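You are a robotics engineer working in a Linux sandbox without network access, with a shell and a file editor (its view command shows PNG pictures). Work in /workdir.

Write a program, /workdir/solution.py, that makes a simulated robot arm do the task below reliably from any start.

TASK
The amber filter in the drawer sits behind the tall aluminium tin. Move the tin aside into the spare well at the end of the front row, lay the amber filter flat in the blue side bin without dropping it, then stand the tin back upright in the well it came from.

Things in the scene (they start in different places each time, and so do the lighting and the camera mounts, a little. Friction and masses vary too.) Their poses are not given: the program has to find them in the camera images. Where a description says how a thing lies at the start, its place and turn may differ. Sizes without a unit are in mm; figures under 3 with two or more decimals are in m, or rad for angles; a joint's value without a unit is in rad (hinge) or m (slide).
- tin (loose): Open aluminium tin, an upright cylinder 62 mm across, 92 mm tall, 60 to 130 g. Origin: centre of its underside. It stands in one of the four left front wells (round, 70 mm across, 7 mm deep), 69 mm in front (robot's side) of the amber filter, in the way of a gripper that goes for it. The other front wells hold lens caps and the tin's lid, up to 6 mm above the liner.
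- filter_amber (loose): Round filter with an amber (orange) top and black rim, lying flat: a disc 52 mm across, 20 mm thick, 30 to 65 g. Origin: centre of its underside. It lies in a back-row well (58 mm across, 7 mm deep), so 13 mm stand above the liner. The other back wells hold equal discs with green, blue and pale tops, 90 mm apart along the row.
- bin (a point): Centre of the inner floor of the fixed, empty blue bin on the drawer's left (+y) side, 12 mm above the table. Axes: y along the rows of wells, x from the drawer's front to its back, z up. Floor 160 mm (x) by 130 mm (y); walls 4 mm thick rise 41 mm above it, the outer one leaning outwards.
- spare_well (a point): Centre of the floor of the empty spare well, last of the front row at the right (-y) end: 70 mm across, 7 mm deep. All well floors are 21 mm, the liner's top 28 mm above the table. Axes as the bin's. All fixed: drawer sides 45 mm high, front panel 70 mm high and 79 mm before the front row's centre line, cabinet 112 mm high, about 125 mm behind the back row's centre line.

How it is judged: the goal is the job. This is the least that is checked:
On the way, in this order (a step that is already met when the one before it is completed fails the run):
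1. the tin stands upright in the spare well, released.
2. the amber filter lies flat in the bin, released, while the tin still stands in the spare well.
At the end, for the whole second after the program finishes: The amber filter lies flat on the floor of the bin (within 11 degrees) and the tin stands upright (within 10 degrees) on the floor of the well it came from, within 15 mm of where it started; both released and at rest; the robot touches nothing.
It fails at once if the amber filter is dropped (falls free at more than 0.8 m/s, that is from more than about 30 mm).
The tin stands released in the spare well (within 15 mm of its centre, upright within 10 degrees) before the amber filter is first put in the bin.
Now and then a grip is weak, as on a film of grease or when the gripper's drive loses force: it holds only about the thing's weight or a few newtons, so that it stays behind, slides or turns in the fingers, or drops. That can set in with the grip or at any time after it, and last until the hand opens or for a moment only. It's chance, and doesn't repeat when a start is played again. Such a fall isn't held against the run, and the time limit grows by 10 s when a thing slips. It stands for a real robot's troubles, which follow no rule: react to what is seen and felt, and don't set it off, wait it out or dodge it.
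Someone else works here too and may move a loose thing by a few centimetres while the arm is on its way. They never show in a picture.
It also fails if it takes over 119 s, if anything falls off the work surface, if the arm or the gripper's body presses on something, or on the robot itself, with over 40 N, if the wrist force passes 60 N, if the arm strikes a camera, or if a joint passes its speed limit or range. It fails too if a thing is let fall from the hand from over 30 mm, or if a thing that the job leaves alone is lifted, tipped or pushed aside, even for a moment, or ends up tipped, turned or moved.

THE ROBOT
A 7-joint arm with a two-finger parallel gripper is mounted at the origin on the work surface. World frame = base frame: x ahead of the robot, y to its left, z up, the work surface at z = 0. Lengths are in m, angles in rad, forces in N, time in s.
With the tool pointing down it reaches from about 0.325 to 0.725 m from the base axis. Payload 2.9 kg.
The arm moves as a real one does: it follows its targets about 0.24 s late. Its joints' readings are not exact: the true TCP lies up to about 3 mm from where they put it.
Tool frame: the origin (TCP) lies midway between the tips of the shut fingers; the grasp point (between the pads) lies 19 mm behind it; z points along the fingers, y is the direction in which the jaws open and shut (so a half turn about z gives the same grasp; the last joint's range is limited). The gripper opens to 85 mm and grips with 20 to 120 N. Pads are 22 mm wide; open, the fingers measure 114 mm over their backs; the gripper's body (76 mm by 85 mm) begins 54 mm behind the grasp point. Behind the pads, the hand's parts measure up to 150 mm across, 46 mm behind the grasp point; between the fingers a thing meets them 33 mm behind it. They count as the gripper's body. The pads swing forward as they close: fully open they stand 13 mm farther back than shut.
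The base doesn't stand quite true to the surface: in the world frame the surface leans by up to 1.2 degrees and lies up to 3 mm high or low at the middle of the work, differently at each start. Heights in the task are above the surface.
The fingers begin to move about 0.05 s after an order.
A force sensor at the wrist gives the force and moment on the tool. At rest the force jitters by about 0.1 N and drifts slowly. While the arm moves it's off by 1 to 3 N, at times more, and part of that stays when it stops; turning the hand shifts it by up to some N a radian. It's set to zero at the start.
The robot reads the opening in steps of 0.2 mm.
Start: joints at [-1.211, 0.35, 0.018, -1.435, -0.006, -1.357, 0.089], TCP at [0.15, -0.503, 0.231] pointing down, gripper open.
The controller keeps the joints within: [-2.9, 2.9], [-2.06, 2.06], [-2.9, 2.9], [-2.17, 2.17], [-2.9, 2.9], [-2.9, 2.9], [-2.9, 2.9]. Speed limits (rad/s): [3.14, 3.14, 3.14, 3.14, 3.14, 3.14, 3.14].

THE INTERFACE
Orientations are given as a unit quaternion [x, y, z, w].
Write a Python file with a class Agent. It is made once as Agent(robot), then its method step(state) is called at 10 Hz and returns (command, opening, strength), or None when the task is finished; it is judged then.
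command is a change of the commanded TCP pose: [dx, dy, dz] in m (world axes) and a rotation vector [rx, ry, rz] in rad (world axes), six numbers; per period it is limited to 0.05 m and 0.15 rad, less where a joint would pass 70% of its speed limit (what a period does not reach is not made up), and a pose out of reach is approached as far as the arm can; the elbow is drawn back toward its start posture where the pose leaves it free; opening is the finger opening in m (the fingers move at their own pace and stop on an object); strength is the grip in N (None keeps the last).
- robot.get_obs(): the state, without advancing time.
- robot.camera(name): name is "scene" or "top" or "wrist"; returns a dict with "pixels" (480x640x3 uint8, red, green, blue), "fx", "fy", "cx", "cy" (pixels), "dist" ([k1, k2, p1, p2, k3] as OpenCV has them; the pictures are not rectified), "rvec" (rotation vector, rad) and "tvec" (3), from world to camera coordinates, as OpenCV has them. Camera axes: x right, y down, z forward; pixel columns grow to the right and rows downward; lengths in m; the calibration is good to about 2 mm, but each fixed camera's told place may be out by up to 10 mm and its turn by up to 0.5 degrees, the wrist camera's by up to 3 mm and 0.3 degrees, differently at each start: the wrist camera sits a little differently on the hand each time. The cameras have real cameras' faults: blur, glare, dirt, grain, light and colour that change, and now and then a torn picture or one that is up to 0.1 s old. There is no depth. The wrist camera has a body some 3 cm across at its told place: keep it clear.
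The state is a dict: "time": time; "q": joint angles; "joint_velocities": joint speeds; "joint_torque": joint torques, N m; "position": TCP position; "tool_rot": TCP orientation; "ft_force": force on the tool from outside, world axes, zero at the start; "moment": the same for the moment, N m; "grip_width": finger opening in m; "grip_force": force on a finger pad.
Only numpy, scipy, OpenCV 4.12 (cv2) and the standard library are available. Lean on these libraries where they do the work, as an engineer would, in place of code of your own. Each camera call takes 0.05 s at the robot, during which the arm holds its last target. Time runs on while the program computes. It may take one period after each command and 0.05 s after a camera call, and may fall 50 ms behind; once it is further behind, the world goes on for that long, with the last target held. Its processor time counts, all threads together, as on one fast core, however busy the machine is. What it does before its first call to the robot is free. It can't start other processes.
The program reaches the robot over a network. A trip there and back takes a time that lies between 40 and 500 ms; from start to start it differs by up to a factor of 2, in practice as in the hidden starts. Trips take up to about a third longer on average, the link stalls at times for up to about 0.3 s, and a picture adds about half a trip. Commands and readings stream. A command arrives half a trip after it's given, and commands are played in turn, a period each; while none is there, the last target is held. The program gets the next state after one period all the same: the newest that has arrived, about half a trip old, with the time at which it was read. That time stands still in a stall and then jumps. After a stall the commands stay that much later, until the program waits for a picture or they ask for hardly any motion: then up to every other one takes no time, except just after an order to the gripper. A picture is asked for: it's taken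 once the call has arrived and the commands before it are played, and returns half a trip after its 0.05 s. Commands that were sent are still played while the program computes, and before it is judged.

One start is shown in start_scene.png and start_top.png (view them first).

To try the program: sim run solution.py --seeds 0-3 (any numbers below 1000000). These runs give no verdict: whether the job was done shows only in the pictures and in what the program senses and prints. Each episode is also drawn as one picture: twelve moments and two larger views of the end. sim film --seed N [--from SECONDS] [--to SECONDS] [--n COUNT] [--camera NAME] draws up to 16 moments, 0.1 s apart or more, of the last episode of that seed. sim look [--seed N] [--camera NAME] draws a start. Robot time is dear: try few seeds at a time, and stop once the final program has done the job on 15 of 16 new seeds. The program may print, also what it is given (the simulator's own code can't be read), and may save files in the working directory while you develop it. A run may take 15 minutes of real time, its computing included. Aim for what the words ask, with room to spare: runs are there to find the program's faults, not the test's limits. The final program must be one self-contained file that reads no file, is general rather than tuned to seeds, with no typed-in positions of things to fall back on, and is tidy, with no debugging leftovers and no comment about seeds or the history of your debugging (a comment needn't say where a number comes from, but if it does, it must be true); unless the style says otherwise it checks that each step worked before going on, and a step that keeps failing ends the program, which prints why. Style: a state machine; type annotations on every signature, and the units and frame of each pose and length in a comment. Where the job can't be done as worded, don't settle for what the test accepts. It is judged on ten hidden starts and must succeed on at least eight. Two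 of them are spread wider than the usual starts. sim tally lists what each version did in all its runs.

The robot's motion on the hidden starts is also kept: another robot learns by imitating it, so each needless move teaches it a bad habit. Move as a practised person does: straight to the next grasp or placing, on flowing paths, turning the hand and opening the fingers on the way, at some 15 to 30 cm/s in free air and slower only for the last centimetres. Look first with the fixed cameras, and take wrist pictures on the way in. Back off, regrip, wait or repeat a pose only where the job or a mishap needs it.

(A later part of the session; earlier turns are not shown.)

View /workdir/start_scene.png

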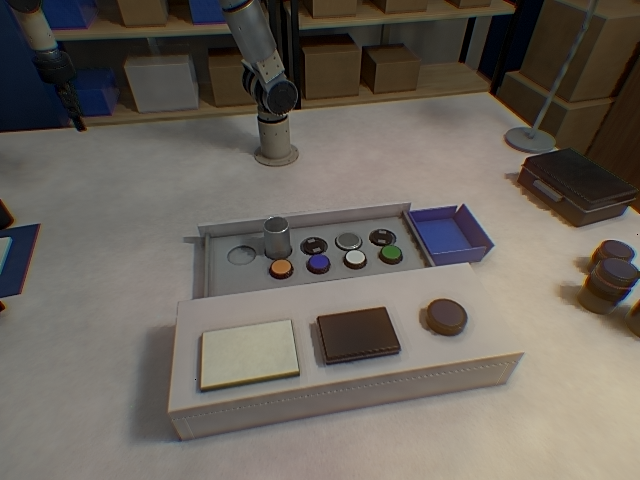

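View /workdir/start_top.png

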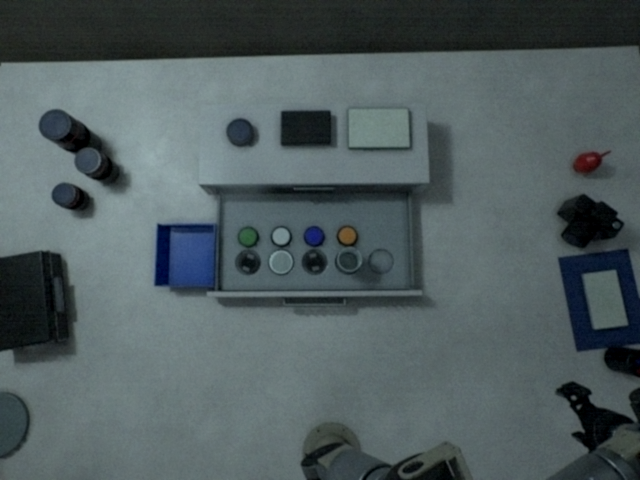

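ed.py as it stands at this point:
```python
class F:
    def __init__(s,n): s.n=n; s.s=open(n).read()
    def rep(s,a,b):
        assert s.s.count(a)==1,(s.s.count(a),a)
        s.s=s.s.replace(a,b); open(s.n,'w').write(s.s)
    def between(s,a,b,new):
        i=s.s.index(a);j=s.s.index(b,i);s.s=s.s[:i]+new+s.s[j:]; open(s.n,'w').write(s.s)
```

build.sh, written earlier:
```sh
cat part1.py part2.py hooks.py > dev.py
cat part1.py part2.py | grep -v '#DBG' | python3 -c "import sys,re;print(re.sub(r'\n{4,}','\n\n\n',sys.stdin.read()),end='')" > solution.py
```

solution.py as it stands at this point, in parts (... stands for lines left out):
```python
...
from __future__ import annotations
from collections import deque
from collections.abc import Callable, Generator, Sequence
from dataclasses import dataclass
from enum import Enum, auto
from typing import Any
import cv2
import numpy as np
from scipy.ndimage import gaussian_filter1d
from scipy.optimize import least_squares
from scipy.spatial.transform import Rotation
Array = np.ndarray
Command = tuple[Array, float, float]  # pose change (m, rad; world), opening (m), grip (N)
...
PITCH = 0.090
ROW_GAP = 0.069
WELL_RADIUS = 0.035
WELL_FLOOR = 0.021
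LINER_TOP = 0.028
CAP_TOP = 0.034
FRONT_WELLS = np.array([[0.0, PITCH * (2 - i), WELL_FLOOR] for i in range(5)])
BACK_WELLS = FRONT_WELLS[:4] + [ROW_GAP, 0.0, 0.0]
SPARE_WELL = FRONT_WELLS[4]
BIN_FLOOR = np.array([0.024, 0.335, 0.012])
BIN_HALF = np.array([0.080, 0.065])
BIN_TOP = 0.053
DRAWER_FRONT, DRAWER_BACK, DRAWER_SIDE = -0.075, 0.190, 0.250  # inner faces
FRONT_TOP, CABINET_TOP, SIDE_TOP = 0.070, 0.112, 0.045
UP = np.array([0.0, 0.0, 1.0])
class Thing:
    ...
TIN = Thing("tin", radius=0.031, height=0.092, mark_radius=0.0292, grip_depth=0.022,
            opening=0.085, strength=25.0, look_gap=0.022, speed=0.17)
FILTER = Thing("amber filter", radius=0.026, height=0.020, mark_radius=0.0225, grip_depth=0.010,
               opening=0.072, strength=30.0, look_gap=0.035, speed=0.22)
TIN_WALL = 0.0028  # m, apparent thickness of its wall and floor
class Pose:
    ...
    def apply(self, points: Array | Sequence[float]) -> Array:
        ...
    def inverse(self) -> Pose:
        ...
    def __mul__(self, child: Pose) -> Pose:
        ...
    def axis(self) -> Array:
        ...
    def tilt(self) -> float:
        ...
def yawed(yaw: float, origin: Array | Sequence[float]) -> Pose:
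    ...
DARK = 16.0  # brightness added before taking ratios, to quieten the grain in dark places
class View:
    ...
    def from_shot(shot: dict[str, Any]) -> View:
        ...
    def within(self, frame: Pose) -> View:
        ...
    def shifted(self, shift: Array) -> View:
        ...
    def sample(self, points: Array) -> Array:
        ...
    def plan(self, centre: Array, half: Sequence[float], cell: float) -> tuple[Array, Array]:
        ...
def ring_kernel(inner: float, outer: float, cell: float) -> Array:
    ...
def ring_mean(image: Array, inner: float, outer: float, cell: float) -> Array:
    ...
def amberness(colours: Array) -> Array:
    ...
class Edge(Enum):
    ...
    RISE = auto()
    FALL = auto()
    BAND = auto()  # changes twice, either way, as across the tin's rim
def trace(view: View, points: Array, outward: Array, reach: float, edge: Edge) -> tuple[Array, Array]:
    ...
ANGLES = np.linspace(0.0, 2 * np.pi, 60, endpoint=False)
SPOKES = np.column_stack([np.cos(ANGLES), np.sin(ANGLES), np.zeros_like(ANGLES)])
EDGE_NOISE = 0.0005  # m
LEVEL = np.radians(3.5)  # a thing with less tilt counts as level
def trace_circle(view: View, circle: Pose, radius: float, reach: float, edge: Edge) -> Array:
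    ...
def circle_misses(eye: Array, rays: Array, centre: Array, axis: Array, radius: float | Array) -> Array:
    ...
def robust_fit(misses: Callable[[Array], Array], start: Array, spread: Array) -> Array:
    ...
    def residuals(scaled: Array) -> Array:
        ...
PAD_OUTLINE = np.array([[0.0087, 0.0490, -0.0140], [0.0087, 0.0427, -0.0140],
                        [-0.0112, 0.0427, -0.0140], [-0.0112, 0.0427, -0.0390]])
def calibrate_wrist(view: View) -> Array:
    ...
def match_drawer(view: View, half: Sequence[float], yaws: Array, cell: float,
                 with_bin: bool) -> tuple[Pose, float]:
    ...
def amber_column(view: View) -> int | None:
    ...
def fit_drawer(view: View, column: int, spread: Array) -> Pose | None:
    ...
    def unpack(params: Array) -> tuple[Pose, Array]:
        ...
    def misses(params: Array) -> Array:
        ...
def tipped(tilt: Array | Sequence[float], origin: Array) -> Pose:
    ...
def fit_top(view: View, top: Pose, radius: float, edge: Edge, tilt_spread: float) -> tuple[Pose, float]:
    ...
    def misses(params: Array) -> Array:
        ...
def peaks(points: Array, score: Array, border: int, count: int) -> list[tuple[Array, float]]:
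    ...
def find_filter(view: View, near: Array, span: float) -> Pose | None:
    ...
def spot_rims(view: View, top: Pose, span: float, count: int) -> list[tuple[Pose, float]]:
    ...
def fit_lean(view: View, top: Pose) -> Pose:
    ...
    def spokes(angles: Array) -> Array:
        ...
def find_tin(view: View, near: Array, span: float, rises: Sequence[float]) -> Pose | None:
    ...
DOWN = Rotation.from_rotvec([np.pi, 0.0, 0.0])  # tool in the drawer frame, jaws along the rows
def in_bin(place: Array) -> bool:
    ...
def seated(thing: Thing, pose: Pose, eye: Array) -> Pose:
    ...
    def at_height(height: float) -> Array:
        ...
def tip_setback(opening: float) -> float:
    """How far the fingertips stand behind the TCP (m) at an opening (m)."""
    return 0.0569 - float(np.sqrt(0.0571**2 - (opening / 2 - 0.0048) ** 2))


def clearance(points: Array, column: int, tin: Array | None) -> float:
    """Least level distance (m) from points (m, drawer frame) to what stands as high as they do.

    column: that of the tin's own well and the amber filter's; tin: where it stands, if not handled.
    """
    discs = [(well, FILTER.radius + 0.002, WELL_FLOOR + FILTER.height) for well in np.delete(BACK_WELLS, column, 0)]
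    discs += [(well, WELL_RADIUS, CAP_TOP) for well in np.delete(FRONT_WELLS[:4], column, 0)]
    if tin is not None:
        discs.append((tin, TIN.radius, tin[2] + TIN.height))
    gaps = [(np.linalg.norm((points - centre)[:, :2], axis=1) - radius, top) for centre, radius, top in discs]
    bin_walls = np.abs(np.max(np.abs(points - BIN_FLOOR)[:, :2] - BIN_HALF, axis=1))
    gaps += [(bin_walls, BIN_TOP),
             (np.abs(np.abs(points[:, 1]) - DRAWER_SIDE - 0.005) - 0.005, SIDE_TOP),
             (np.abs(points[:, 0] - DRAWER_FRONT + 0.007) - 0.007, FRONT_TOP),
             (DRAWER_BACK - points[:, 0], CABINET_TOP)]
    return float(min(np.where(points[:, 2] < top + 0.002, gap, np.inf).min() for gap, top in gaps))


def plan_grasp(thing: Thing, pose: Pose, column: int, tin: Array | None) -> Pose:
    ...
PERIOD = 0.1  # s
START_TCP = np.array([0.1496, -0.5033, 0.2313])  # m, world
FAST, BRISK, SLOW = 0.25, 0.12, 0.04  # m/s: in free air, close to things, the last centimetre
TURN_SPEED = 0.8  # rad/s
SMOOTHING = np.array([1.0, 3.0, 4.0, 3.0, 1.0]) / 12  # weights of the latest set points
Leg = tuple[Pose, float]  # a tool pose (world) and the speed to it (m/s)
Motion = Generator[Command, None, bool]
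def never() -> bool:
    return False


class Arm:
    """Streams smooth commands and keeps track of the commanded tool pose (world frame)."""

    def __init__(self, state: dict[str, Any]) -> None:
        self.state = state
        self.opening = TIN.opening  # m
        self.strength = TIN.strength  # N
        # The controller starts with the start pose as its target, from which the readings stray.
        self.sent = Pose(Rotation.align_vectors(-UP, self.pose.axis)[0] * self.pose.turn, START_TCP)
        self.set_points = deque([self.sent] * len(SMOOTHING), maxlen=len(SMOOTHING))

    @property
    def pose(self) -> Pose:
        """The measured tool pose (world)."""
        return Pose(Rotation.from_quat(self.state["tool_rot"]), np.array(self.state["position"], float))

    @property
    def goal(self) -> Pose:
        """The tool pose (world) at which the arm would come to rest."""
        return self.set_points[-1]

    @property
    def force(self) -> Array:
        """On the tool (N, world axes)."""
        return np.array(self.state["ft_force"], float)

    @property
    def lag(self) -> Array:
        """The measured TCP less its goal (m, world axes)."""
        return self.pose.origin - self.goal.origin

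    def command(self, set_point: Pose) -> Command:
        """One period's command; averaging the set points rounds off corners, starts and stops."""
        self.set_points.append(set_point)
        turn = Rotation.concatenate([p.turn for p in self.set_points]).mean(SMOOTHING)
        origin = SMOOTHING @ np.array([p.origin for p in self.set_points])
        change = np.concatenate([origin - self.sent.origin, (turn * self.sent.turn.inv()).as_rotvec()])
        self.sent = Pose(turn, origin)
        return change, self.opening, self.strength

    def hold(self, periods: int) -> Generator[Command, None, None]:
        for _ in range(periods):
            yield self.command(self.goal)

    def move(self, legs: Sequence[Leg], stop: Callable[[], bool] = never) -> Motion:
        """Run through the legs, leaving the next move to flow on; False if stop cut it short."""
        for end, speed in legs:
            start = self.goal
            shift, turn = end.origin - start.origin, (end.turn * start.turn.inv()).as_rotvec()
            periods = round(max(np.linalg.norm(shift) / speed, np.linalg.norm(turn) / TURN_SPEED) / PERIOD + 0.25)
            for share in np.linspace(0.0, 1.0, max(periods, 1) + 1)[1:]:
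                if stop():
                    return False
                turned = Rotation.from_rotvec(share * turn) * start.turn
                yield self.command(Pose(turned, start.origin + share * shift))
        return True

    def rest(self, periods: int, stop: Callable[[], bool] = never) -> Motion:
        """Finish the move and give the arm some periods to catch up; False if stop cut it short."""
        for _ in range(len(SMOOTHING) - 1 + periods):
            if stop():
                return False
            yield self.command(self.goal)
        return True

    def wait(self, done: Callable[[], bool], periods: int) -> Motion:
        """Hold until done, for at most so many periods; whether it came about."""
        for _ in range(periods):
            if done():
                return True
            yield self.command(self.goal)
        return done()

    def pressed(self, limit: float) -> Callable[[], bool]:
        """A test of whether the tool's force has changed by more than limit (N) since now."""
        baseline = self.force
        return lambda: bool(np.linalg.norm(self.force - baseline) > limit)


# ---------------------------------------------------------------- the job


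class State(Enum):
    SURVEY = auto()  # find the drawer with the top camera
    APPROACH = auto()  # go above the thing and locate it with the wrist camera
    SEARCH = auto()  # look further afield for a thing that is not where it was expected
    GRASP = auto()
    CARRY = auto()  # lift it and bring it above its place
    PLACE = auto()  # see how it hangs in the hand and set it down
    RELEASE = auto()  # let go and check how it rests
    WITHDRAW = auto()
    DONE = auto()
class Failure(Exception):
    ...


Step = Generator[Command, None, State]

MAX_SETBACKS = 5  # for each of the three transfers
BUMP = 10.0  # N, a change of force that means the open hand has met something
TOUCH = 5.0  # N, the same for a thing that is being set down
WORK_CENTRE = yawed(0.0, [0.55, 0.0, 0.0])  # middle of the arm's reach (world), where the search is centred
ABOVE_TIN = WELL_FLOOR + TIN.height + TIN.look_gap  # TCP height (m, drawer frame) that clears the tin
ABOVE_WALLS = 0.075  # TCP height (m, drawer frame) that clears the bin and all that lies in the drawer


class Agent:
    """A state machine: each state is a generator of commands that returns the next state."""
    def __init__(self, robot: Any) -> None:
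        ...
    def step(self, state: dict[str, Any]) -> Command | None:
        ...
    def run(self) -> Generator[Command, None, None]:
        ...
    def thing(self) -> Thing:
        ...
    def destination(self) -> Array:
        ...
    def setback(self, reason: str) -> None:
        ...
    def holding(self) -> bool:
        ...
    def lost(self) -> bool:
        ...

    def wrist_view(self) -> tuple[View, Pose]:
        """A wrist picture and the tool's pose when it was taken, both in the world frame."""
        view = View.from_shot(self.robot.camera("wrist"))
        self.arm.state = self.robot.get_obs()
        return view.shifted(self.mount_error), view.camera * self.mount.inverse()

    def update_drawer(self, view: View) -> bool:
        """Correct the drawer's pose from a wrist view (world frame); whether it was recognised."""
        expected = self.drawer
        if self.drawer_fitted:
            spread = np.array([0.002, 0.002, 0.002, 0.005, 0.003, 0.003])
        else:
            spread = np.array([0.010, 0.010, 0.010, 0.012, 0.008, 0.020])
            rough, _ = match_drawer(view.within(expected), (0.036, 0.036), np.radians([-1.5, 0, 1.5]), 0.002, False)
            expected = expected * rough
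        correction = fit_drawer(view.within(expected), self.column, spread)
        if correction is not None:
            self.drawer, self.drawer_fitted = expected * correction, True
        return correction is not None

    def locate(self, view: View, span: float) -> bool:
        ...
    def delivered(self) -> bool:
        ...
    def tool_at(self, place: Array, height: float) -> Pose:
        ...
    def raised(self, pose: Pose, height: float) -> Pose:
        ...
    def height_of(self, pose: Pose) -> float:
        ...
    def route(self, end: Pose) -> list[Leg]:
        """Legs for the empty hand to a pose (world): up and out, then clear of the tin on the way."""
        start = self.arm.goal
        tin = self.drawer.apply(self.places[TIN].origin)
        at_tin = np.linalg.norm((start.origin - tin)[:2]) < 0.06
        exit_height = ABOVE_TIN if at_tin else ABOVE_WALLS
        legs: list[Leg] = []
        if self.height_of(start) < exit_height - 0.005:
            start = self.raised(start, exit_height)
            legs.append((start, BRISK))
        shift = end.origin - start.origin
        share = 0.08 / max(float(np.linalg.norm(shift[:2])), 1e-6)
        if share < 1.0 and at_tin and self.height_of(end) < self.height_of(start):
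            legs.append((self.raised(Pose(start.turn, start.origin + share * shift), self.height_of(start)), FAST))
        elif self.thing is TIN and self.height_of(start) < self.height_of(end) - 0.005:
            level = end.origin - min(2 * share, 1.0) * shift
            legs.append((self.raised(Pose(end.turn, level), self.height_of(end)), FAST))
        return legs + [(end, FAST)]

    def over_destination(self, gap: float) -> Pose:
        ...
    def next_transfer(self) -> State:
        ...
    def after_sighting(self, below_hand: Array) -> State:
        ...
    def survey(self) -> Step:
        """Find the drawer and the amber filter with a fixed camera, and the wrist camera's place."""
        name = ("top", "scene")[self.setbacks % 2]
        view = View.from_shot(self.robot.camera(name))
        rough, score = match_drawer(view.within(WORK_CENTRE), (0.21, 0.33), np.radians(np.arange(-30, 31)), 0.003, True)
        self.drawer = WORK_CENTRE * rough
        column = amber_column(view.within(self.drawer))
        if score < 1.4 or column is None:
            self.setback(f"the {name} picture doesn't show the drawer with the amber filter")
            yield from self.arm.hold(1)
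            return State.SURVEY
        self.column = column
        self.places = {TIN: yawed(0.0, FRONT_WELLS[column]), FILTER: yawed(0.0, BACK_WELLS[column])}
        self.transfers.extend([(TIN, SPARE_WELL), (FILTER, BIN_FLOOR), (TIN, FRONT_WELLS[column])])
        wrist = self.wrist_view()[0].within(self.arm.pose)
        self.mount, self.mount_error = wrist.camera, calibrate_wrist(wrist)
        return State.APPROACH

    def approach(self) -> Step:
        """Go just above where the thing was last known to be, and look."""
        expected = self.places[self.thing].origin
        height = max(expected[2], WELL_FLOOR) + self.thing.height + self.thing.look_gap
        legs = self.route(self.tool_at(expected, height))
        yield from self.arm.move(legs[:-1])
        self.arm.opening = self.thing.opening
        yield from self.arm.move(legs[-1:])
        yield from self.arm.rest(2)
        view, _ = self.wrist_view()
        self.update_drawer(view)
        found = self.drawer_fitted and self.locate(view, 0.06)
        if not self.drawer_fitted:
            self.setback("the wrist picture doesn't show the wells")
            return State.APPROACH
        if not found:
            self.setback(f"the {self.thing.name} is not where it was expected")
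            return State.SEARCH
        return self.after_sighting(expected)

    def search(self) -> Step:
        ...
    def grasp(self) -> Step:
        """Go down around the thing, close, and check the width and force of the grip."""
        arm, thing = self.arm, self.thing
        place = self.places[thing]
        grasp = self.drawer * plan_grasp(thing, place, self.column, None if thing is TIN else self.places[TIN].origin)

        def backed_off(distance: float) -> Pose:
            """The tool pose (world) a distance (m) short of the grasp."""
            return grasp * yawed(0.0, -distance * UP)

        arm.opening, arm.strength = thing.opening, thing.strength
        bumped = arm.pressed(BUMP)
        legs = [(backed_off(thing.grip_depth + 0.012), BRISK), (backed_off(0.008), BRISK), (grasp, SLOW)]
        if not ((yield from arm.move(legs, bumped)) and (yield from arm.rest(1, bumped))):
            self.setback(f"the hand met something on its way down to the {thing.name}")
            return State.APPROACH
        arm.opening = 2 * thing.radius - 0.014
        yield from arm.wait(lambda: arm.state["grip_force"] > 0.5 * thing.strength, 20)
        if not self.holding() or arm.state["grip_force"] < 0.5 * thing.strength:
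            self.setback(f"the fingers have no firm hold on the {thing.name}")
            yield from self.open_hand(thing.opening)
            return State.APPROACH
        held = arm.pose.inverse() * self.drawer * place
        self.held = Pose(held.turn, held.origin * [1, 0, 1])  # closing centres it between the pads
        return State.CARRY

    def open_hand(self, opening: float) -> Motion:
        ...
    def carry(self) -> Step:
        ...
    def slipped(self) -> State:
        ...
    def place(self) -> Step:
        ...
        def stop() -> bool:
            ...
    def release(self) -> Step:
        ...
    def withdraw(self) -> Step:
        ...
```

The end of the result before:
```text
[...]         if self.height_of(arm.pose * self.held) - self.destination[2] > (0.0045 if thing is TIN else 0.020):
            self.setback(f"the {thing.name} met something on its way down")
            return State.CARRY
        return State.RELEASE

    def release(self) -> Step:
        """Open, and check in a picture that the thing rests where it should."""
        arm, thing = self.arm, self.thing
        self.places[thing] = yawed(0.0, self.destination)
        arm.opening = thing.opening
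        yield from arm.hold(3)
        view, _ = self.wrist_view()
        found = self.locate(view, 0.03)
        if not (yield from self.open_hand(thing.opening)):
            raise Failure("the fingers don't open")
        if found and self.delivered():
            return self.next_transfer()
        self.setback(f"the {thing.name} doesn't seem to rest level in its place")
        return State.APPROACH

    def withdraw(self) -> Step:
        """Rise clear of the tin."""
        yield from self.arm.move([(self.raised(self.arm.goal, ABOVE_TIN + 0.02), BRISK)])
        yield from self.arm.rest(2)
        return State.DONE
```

```bash
cd /workdir; python3 - <<'E'
from ed import F
q=F('part2.py')
q.rep('''def update_drawer(self, view: View) -> bool:
        """Correct the drawer's pose from a wrist view (world frame); whether it was recognised."""
        expected = self.drawer
''','''def update_drawer(self, view: View) -> None:
        """Correct the drawer's pose from a wrist view (world frame), if its wells show in it."""
        expected = self.drawer
        # How far off that may be: 3 x m and 3 x rad, drawer frame.
''')
q.rep("        return correction is not None\n","")
q.rep("        found = self.drawer_fitted and self.locate(view, 0.06)\n","")
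q.rep("        if not found:\n","        if not self.locate(view, 0.06):\n")
q.rep("# middle of the arm's reach (world), where the search is centred","# centre of the search for the drawer (m, world), well within reach")
q.rep("with the top camera\n","with a fixed camera\n")
q.rep("        share = 0.08 / max(float(np.linalg.norm(shift[:2])), 1e-6)\n","        share = 0.08 / max(float(np.linalg.norm(shift[:2])), 1e-6)  # of the way that is within 0.08 m of an end\n")
q.rep("at an opening (m).\"\"\"\n    return 0.0569","at an opening (m), as they swing on their links.\"\"\"\n    return 0.0569")
q.rep("tin: where it stands, if not handled.","tin: where it stands (m), if not handled.")
q.rep("    discs = [(well,","    # Obstacles (m, drawer frame): discs as centre, radius and top; gaps as distances and top.\n    discs = [(well,")
q.rep("        arm.opening = 2 * thing.radius - 0.014\n","        arm.opening = 2 * thing.radius - 0.014  # m, far enough to grip it, or to show that it has gone\n")
E
sh build.sh; awk 'length>120{print FILENAME": "FNR}' solution.py; sim run solution.py --seeds 100-107
```

```text
seed 100: ran (36.96 s, 0.37 s of it while the program computed)
  peaks (forces smoothed over 0.04 s; joint_speed as a share of its limit): {'wrist_N': 21.23, 'joint_speed': 0.17}
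  printed:
    Done: the amber filter lies in the bin and the tin is back in its well.
seed 101: ran (38.15 s, 0.52 s of it while the program computed)
  peaks (forces smoothed over 0.04 s; joint_speed as a share of its limit): {'wrist_N': 24.55, 'joint_speed': 0.18}
  printed:
    Done: the amber filter lies in the bin and the tin is back in its well.
seed 102: ran (35.52 s, 0.42 s of it while the program computed)
  peaks (forces smoothed over 0.04 s; joint_speed as a share of its limit): {'wrist_N': 24.76, 'joint_speed': 0.19}
  printed:
    Done: the amber filter lies in the bin and the tin is back in its well.
seed 103: ran (37.73 s, 0.39 s of it while the program computed)
  peaks (forces smoothed over 0.04 s; joint_speed as a share of its limit): {'wrist_N': 8.96, 'joint_speed': 0.15}
  printed:
    Done: the amber filter lies in the bin and the tin is back in its well.
seed 104: ran (34.28 s, 0.33 s of it while the program computed)
  peaks (forces smoothed over 0.04 s; joint_speed as a share of its limit): {'wrist_N': 11.84, 'joint_speed': 0.15}
  printed:
    Done: the amber filter lies in the bin and the tin is back in its well.
seed 105: ran (33.2 s, 0.65 s of it while the program computed)
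  peaks (forces smoothed over 0.04 s; joint_speed as a share of its limit): {'wrist_N': 21.73, 'joint_speed': 0.17}
  printed:
    Done: the amber filter lies in the bin and the tin is back in its well.
seed 106: ran (37.03 s, 0.29 s of it while the program computed)
  peaks (forces smoothed over 0.04 s; joint_speed as a share of its limit): {'wrist_N': 9.22, 'joint_speed': 0.15}
  printed:
    Done: the amber filter lies in the bin and the tin is back in its well.
seed 107: ran (37.23 s, 0.36 s of it while the program computed)
  peaks (forces smoothed over 0.04 s; joint_speed as a share of its limit): {'wrist_N': 23.25, 'joint_speed': 0.18}
  printed:
    Done: the amber filter lies in the bin and the tin is back in its well.
seed 100 drawn, picture: /workdir/pics/film_40_100.png
seed 101 drawn, picture: /workdir/pics/film_40_101.png
seed 102 drawn, picture: /workdir/pics/film_40_102.png
seed 103 drawn, picture: /workdir/pics/film_40_103.png
seed 104 drawn, picture: /workdir/pics/film_40_104.png
seed 105 drawn, picture: /workdir/pics/film_40_105.png
seed 106 drawn, picture: /workdir/pics/film_40_106.png
seed 107 drawn, picture: /workdir/pics/film_40_107.png
8 run
```

```bash
cd /workdir; sim run solution.py --seeds 108-115 | grep -v -E "printed|drawn"; python3 - <<'E'
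import cv2,glob,numpy as np
A=[]
for s in range(100,116):
    f=sorted(glob.glob(f'/workdir/pics/film_*_{s}.png'))[-1];im=cv2.imread(f)[675:]
    a=cv2.resize(im,None,fx=.55,fy=.55,interpolation=cv2.INTER_AREA);cv2.putText(a,str(s),(90,20),0,.7,(0,255,255),2);A.append(a)
A+=[A[0]*0]*2
cv2.imwrite('/workdir/w.png',np.vstack([np.hstack(A[i:i+3]) for i in range(0,18,3)]))
E
```

View /workdir/w.png

```text
seed 108: ran (34.65 s, 0.3 s of it while the program computed)
  peaks (forces smoothed over 0.04 s; joint_speed as a share of its limit): {'wrist_N': 9.71, 'joint_speed': 0.15}
    Done: the amber filter lies in the bin and the tin is back in its well.
seed 109: ran (38.09 s, 0.4 s of it while the program computed)
  peaks (forces smoothed over 0.04 s; joint_speed as a share of its limit): {'wrist_N': 23.79, 'joint_speed': 0.18}
    Done: the amber filter lies in the bin and the tin is back in its well.
seed 110: ran (36.18 s, 0.59 s of it while the program computed)
  peaks (forces smoothed over 0.04 s; joint_speed as a share of its limit): {'wrist_N': 16.21, 'joint_speed': 0.16}
    Done: the amber filter lies in the bin and the tin is back in its well.
seed 111: ran (35.17 s, 0.38 s of it while the program computed)
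  peaks (forces smoothed over 0.04 s; joint_speed as a share of its limit): {'wrist_N': 9.36, 'joint_speed': 0.15}
    Done: the amber filter lies in the bin and the tin is back in its well.
seed 112: ran (34.08 s, 0.39 s of it while the program computed)
  peaks (forces smoothed over 0.04 s; joint_speed as a share of its limit): {'wrist_N': 11.3, 'joint_speed': 0.15}
    Done: the amber filter lies in the bin and the tin is back in its well.
seed 113: ran (37.01 s, 0.44 s of it while the program computed)
  peaks (forces smoothed over 0.04 s; joint_speed as a share of its limit): {'wrist_N': 8.9, 'joint_speed': 0.15}
    Done: the amber filter lies in the bin and the tin is back in its well.
seed 114: ran (39.09 s, 0.54 s of it while the program computed)
  peaks (forces smoothed over 0.04 s; joint_speed as a share of its limit): {'wrist_N': 14.82, 'joint_speed': 0.16}
    Done: the amber filter lies in the bin and the tin is back in its well.
seed 115: ran (34.14 s, 0.5 s of it while the program computed)
  peaks (forces smoothed over 0.04 s; joint_speed as a share of its limit): {'wrist_N': 9.88, 'joint_speed': 0.15}
    Done: the amber filter lies in the bin and the tin is back in its well.
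8 run
```

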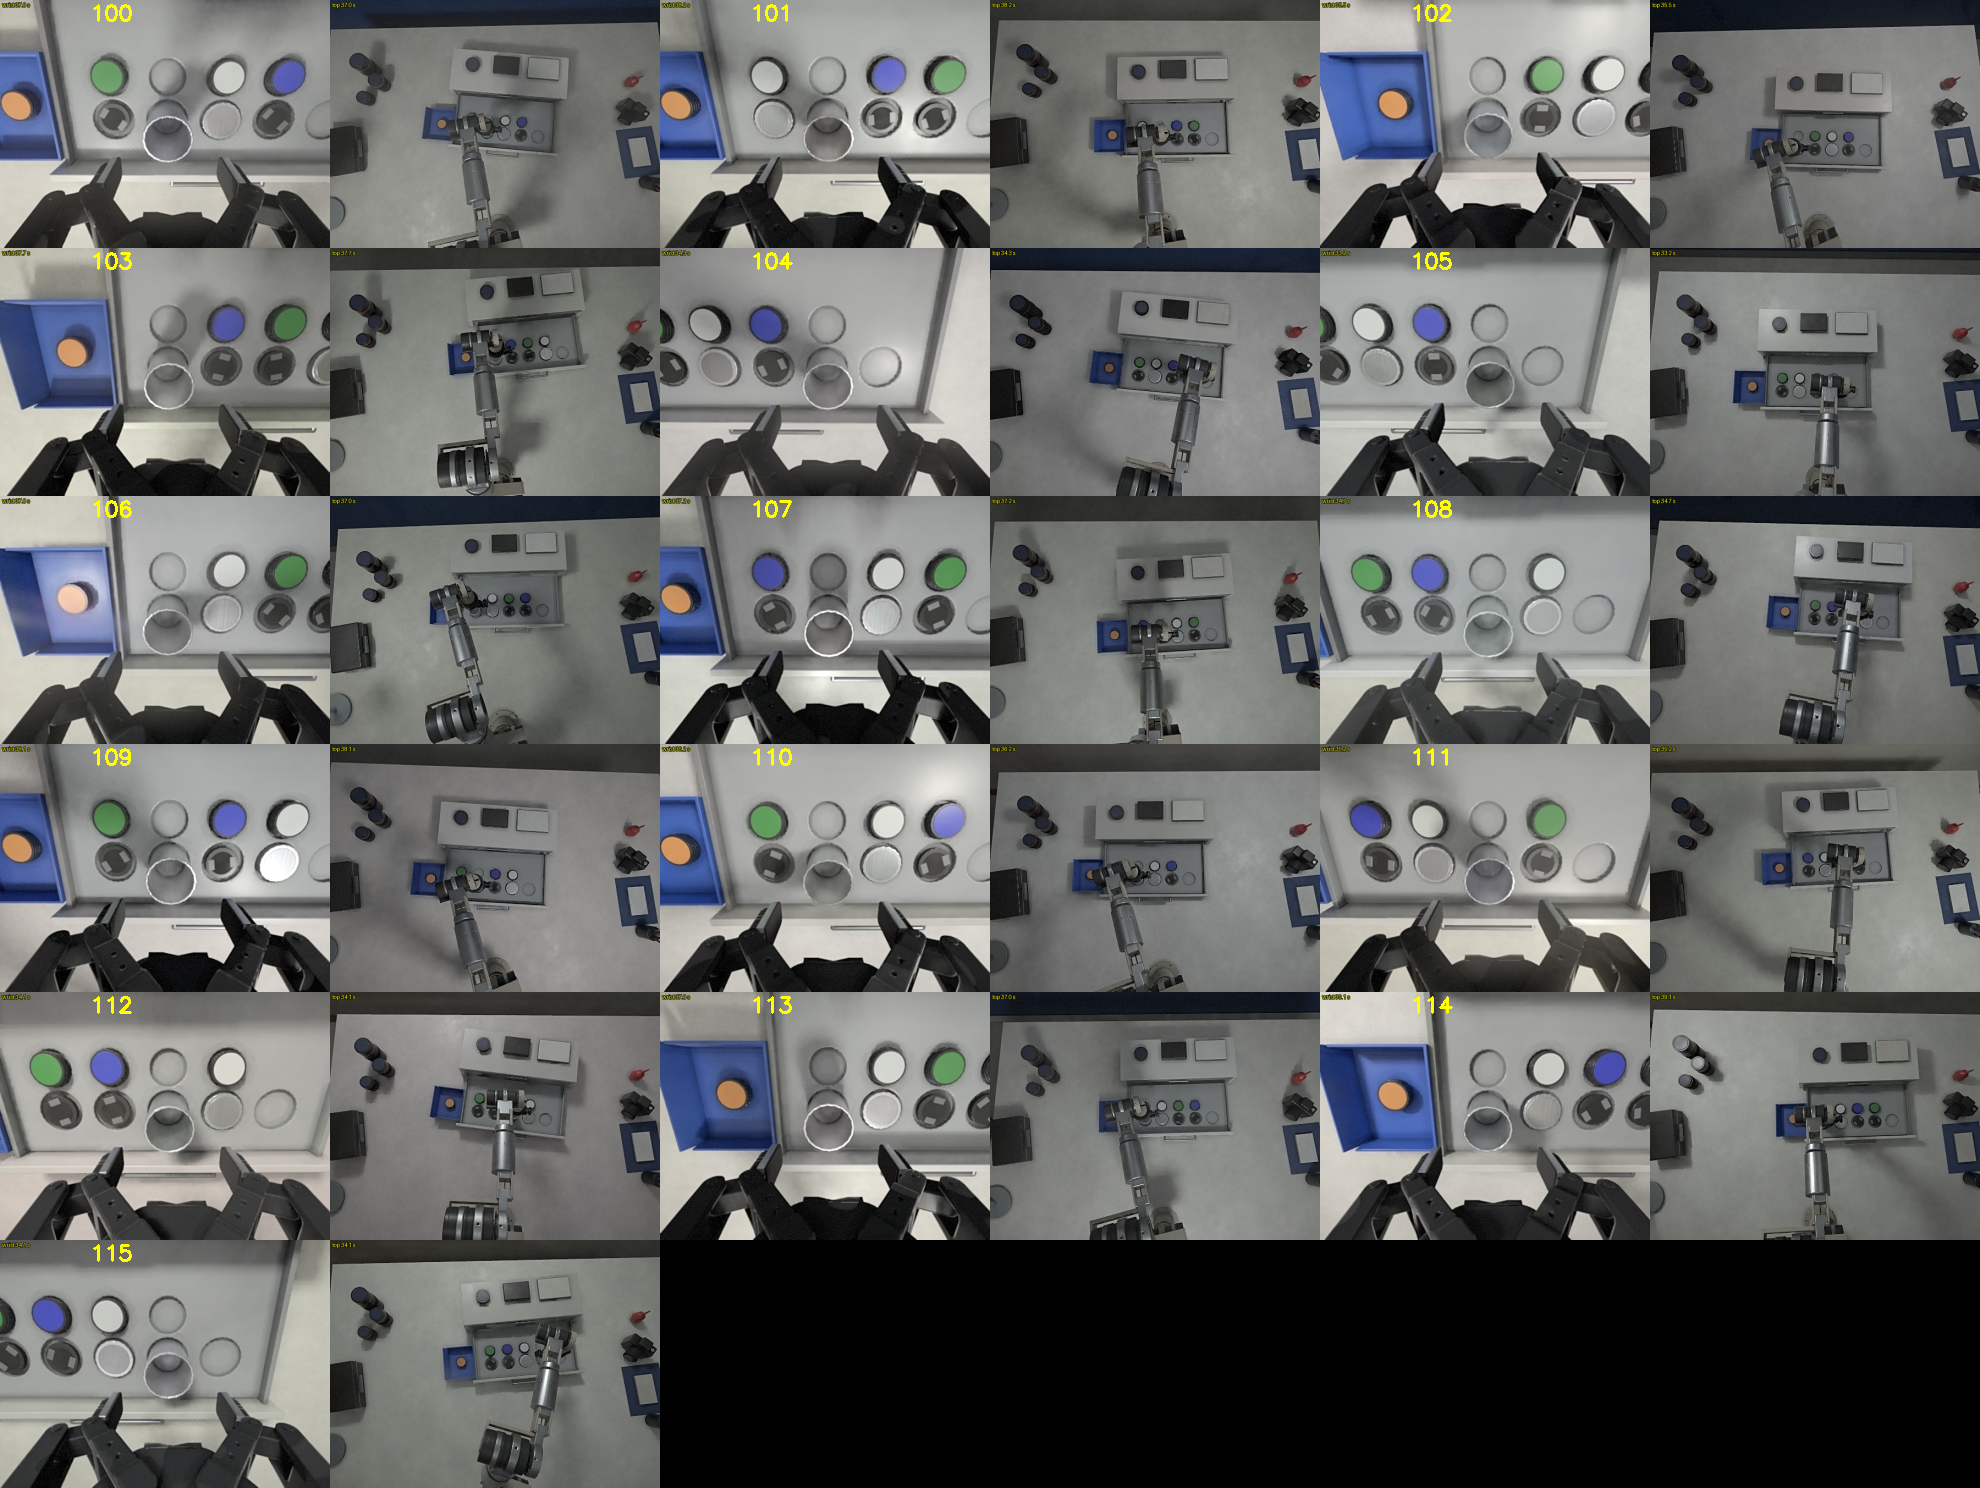

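```bash
cd /workdir; sim tally; grep -n -i -E "dbg|seed|open\(|pickle|self\.log" solution.py; python3 - <<'E'
import ast
t=ast.parse(open('/workdir/solution.py').read())
print('unannotated:',[f.name for f in ast.walk(t) if isinstance(f,ast.FunctionDef) and (f.returns is None or any(a.annotation is None and a.arg!='self' for a in f.args.args))])
E
mkdir -p dev_files; mv part?.py t?.py v*.py probe*.py coarse.py dev*.py hooks.py inject.py ed.py build.sh l1.txt data t.png w.png *_all.png dev_files/; rm -rf __pycache__; ls; wc -l solution.py
```

```text
version 1, probe.py: 1 runs, on seeds 0; peak wrist force 1 N, highest fall 0 mm, largest shift of a thing to be left alone 0 mm
version 2, probe.py: 11 runs, on seeds 1-11; peak wrist force 1 N, highest fall 0 mm, largest shift of a thing to be left alone 0 mm
version 3, probe2.py: 3 runs, on seeds 0-2; peak wrist force 3 N, highest fall 0 mm, largest shift of a thing to be left alone 0 mm
version 4, dev.py: 2 runs, on seeds 0-1; peak wrist force 33 N, highest fall 0 mm, largest shift of a thing to be left alone 269 mm
version 5, dev.py: 2 runs, on seeds 0-1; peak wrist force 30 N, highest fall 0 mm, largest shift of a thing to be left alone 4 mm
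version 6, dev.py: 4 runs, on seeds 1-4; peak wrist force 20 N, highest fall 0 mm, largest shift of a thing to be left alone 1 mm
version 7, dev.py: 8 runs, on seeds 5-12; peak wrist force 36 N, highest fall 0 mm, largest shift of a thing to be left alone 2 mm
version 8, dev2.py: 1 runs, on seeds 3; peak wrist force 18 N, highest fall 15 mm, largest shift of a thing to be left alone 130 mm
version 9, solution.py as it stands: 16 runs, on seeds 100-115; peak wrist force 25 N, highest fall 1 mm, largest shift of a thing to be left alone 3 mm
unannotated: []
dev_files
pics
solution.py
start_scene.png
start_top.png
951 solution.py
```

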